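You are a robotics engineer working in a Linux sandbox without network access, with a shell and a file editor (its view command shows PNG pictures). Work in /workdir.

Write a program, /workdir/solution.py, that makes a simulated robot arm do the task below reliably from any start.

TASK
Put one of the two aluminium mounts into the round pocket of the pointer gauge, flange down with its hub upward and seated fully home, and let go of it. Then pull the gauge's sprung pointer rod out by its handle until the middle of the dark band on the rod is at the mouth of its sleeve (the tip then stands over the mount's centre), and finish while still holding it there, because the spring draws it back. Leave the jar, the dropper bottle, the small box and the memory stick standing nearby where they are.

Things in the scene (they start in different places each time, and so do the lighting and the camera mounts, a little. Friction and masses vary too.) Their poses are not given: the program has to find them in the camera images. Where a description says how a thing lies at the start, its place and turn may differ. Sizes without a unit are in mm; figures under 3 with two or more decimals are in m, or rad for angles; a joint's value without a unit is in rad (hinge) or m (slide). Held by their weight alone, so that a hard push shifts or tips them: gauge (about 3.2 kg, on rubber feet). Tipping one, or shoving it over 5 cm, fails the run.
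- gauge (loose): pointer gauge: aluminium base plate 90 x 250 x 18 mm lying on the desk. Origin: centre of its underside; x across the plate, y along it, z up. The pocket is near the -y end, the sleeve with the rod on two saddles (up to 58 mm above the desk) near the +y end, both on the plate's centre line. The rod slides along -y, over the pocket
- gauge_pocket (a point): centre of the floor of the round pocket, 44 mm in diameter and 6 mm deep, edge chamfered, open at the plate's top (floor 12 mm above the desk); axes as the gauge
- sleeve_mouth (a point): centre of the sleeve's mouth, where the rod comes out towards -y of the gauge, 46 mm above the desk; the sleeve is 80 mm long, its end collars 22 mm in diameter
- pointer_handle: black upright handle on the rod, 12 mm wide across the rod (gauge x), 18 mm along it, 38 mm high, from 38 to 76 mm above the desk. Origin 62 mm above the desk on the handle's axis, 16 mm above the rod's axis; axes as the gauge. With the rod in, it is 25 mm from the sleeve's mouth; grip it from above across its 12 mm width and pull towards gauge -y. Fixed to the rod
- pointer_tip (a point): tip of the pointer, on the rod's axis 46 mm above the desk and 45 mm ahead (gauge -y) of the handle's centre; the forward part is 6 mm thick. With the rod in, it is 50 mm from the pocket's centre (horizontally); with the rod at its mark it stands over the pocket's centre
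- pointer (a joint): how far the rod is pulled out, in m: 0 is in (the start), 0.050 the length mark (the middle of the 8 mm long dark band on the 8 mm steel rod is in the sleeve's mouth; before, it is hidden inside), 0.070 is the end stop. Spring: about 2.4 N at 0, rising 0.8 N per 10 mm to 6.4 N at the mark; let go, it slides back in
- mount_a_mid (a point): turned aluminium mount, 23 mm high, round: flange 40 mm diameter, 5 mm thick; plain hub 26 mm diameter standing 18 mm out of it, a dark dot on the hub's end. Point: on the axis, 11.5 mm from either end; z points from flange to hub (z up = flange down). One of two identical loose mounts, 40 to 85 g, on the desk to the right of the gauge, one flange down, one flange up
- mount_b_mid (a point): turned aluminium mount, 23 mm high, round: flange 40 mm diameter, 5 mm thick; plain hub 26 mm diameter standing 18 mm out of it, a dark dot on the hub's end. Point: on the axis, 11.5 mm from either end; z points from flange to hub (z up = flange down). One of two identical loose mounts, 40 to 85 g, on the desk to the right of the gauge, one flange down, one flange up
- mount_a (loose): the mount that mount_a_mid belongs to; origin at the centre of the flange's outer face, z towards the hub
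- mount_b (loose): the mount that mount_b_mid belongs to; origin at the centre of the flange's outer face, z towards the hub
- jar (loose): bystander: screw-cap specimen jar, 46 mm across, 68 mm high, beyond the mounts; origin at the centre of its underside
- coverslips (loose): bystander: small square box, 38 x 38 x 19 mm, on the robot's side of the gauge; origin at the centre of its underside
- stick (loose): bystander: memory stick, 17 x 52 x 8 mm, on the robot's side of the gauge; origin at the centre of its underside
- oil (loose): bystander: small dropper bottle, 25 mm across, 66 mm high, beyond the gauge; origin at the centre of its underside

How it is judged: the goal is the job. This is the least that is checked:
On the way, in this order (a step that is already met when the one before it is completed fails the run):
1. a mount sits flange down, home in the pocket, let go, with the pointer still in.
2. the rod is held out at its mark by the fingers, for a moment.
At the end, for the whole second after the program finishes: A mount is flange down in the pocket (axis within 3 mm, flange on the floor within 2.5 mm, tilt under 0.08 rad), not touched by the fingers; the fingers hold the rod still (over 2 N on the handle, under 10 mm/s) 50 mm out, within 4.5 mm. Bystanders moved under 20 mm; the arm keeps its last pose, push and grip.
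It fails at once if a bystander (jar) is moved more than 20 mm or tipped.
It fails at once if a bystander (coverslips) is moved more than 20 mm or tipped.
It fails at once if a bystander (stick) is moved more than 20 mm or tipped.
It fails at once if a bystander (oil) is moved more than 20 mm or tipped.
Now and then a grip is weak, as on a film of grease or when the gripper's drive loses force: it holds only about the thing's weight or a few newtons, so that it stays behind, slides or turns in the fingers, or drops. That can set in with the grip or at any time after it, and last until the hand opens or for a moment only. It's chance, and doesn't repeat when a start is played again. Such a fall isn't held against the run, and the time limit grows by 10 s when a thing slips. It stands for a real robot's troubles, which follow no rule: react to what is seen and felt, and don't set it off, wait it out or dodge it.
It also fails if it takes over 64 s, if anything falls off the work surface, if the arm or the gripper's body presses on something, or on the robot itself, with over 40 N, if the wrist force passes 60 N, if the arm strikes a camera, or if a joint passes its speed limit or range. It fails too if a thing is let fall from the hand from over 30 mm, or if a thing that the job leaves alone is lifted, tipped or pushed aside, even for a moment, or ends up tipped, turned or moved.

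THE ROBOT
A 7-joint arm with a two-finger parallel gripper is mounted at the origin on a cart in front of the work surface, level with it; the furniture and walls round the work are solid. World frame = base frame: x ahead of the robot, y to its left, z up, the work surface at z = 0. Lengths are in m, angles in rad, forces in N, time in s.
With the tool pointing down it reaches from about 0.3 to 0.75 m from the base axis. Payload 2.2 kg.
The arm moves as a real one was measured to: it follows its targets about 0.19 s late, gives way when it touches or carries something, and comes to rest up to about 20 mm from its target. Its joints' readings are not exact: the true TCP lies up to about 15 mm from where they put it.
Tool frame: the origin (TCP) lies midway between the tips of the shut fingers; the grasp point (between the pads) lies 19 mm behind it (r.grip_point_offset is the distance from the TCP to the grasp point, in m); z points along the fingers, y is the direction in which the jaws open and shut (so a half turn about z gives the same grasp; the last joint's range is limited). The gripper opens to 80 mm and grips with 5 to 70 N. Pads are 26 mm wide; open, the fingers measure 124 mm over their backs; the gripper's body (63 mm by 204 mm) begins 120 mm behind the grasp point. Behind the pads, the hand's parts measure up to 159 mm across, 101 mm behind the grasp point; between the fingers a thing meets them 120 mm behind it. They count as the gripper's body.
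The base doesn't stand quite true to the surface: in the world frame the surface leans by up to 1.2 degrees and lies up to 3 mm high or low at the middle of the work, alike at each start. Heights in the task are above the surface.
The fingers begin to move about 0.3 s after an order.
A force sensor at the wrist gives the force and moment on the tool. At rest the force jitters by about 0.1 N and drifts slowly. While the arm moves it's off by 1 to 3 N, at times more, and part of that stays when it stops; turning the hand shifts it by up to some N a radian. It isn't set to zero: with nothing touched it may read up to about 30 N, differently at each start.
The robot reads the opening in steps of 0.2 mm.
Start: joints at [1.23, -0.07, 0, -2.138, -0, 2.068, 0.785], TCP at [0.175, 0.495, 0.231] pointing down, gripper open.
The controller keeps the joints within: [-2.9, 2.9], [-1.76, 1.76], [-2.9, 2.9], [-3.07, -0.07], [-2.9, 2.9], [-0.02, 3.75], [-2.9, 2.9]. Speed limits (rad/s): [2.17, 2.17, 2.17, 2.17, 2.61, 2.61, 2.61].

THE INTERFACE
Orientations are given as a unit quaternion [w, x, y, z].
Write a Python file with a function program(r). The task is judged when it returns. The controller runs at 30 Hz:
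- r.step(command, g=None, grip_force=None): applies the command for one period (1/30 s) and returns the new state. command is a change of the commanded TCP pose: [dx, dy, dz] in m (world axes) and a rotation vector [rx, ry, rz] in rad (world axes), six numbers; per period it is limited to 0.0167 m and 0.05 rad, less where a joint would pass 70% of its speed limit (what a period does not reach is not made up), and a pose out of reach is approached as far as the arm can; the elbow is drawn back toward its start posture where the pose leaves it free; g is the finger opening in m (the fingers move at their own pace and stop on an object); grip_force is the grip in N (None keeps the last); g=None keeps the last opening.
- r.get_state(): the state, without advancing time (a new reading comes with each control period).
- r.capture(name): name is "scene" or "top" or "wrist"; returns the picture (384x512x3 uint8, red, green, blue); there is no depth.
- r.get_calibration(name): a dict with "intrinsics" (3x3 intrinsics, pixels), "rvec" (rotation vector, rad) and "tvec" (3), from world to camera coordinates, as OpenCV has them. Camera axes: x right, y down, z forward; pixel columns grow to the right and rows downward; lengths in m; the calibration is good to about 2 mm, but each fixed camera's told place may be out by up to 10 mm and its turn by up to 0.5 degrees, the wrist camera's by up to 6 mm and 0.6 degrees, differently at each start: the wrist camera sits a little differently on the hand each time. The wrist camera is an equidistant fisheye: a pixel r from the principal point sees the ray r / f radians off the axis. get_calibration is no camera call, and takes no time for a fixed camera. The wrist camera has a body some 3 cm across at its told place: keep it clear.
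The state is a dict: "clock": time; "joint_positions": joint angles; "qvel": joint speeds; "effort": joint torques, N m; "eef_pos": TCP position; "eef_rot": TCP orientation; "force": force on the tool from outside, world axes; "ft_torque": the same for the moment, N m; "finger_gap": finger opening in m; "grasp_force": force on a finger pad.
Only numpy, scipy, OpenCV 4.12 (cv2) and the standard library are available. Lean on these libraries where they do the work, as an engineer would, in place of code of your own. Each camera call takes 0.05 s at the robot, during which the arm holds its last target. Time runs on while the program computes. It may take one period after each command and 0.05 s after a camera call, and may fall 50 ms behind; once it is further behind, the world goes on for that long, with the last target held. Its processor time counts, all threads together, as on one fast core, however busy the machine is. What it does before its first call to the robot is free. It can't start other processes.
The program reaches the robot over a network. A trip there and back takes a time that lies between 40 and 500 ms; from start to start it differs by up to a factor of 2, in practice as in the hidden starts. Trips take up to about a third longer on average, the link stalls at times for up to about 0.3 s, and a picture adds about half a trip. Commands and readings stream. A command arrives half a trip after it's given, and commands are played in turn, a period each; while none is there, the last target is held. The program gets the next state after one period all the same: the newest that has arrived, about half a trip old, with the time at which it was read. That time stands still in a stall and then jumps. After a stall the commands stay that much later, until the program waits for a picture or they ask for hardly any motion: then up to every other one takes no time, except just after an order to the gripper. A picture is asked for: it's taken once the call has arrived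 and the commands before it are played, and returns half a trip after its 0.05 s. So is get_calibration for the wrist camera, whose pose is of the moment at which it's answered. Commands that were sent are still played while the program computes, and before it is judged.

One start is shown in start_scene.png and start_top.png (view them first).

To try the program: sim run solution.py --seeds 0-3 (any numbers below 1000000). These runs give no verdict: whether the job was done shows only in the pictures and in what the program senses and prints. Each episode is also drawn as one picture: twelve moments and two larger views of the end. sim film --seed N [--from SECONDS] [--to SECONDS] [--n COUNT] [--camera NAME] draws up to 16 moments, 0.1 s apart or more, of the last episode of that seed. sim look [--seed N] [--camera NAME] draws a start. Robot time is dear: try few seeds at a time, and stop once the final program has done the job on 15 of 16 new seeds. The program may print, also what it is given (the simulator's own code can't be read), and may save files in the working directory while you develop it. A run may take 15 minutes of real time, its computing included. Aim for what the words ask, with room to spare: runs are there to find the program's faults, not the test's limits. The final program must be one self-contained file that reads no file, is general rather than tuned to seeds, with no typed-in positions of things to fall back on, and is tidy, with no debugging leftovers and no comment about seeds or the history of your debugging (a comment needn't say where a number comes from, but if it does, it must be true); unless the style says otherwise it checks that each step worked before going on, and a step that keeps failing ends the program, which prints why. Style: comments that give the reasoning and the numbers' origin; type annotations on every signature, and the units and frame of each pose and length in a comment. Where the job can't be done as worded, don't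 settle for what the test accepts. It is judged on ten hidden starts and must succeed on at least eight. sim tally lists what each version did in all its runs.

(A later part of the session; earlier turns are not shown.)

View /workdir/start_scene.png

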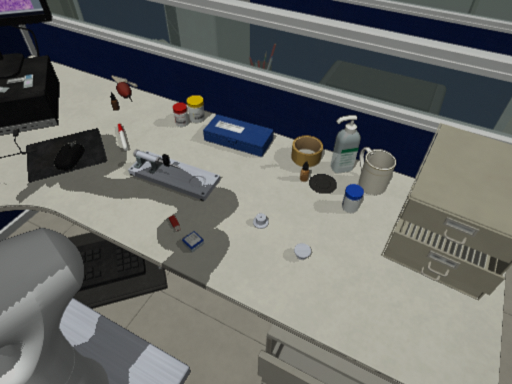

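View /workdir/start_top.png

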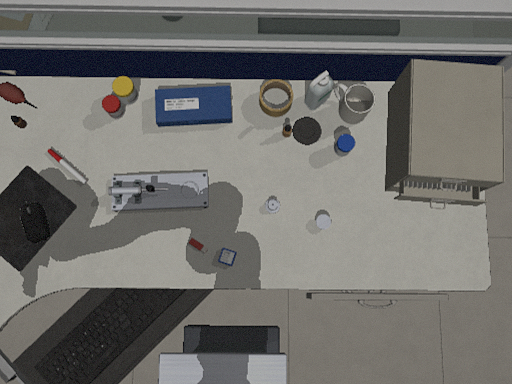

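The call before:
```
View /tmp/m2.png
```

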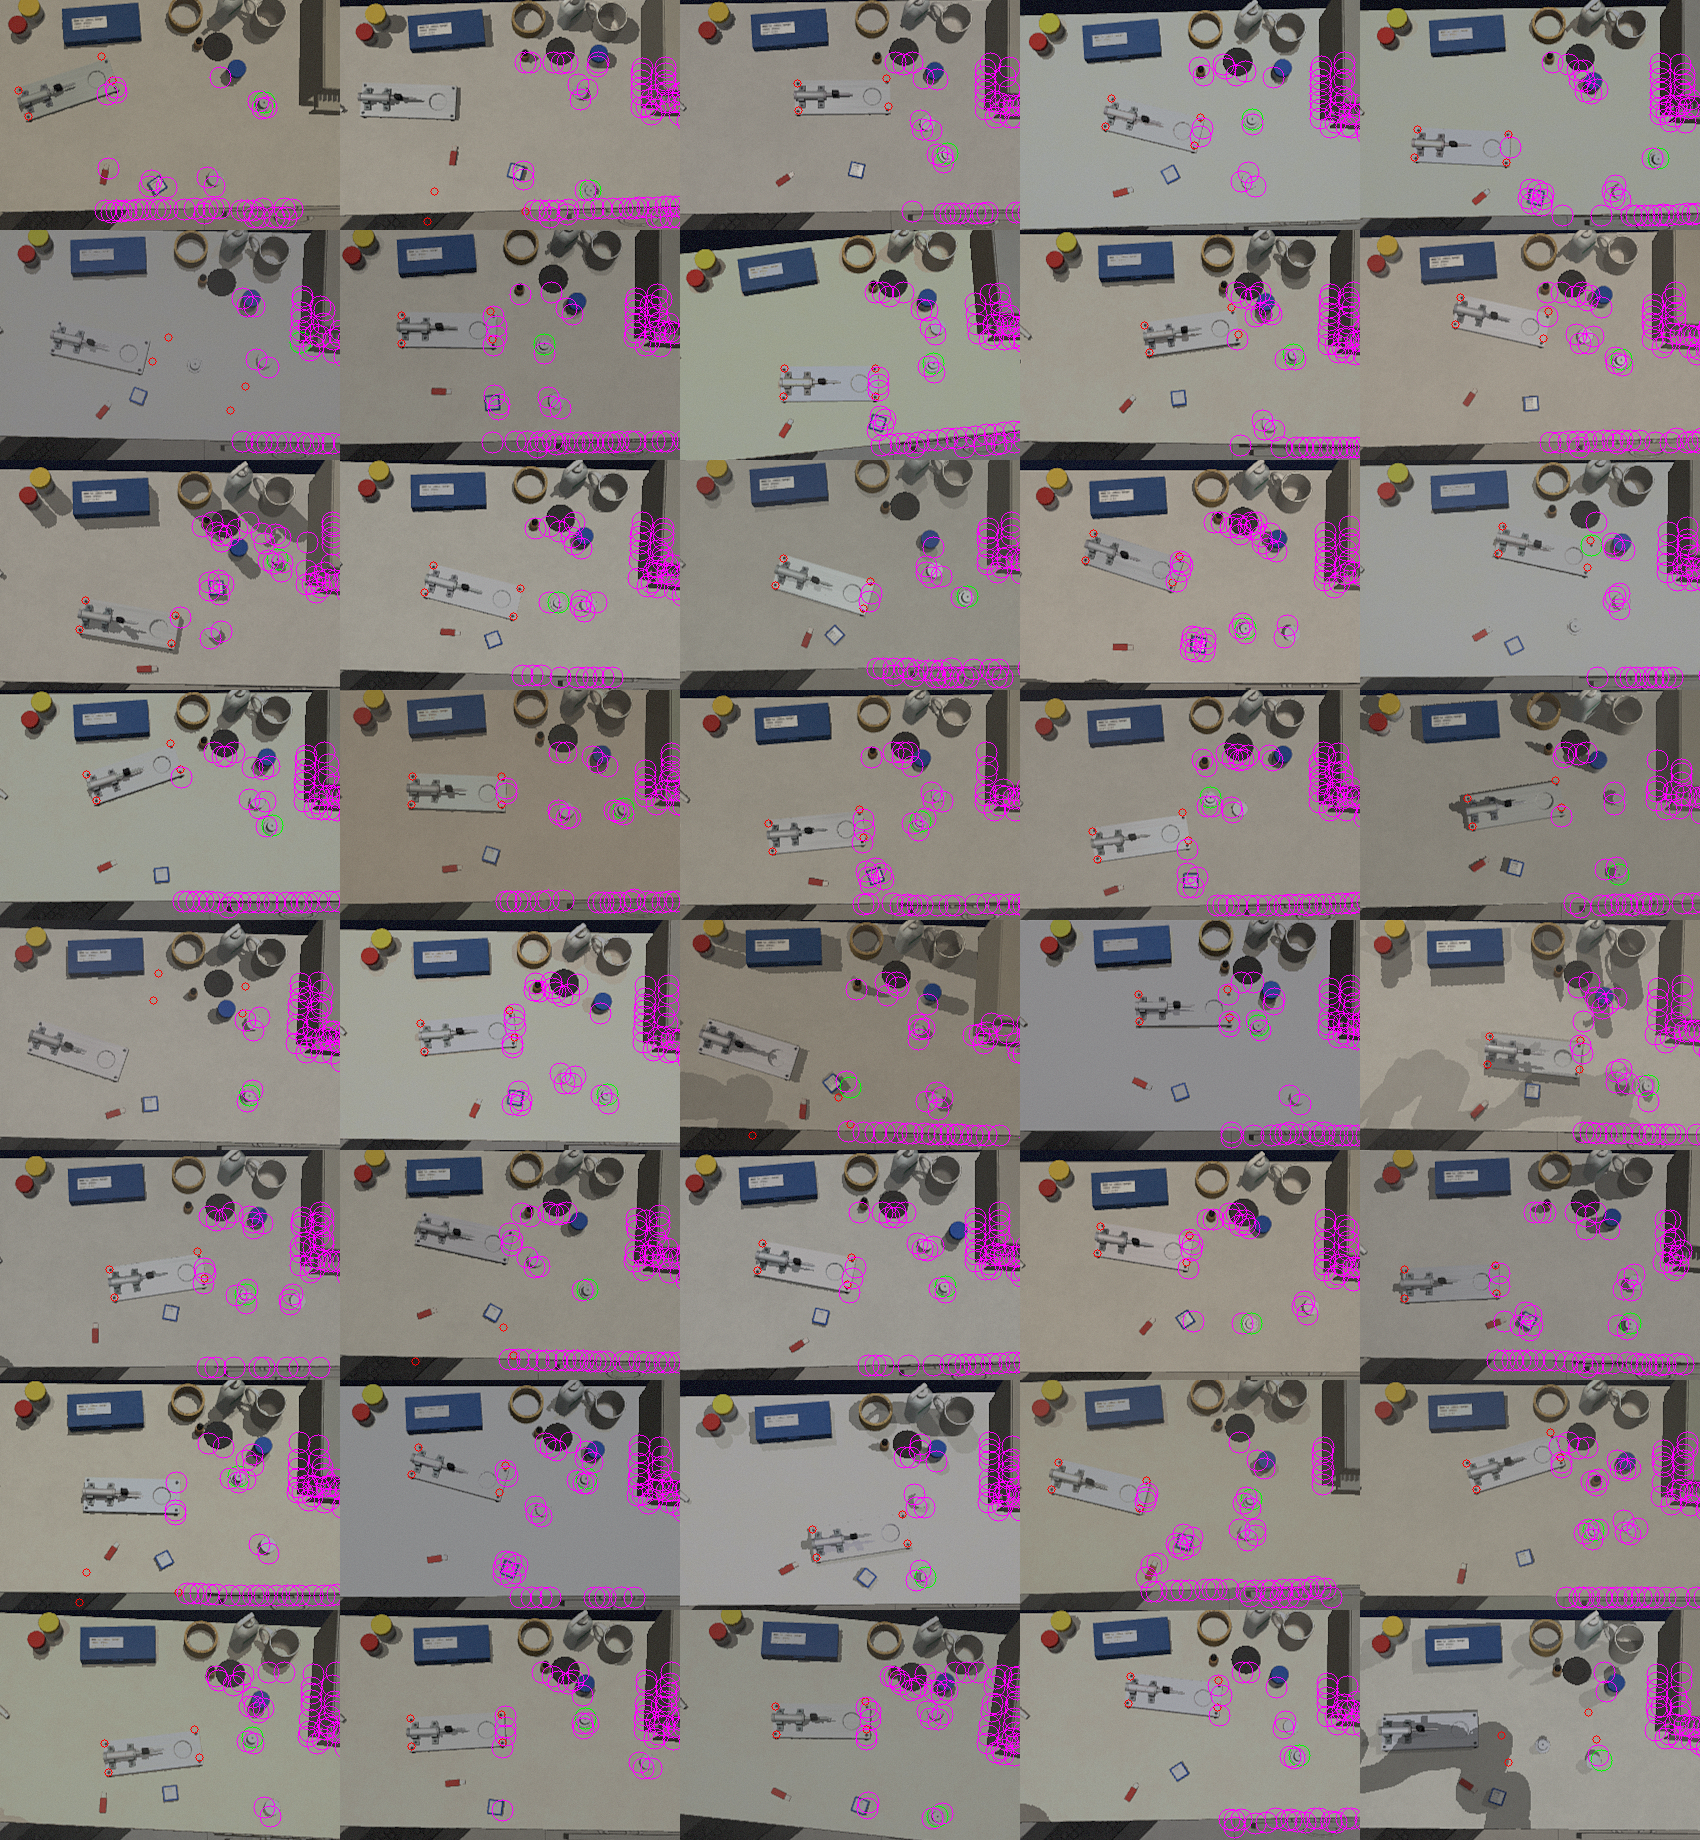

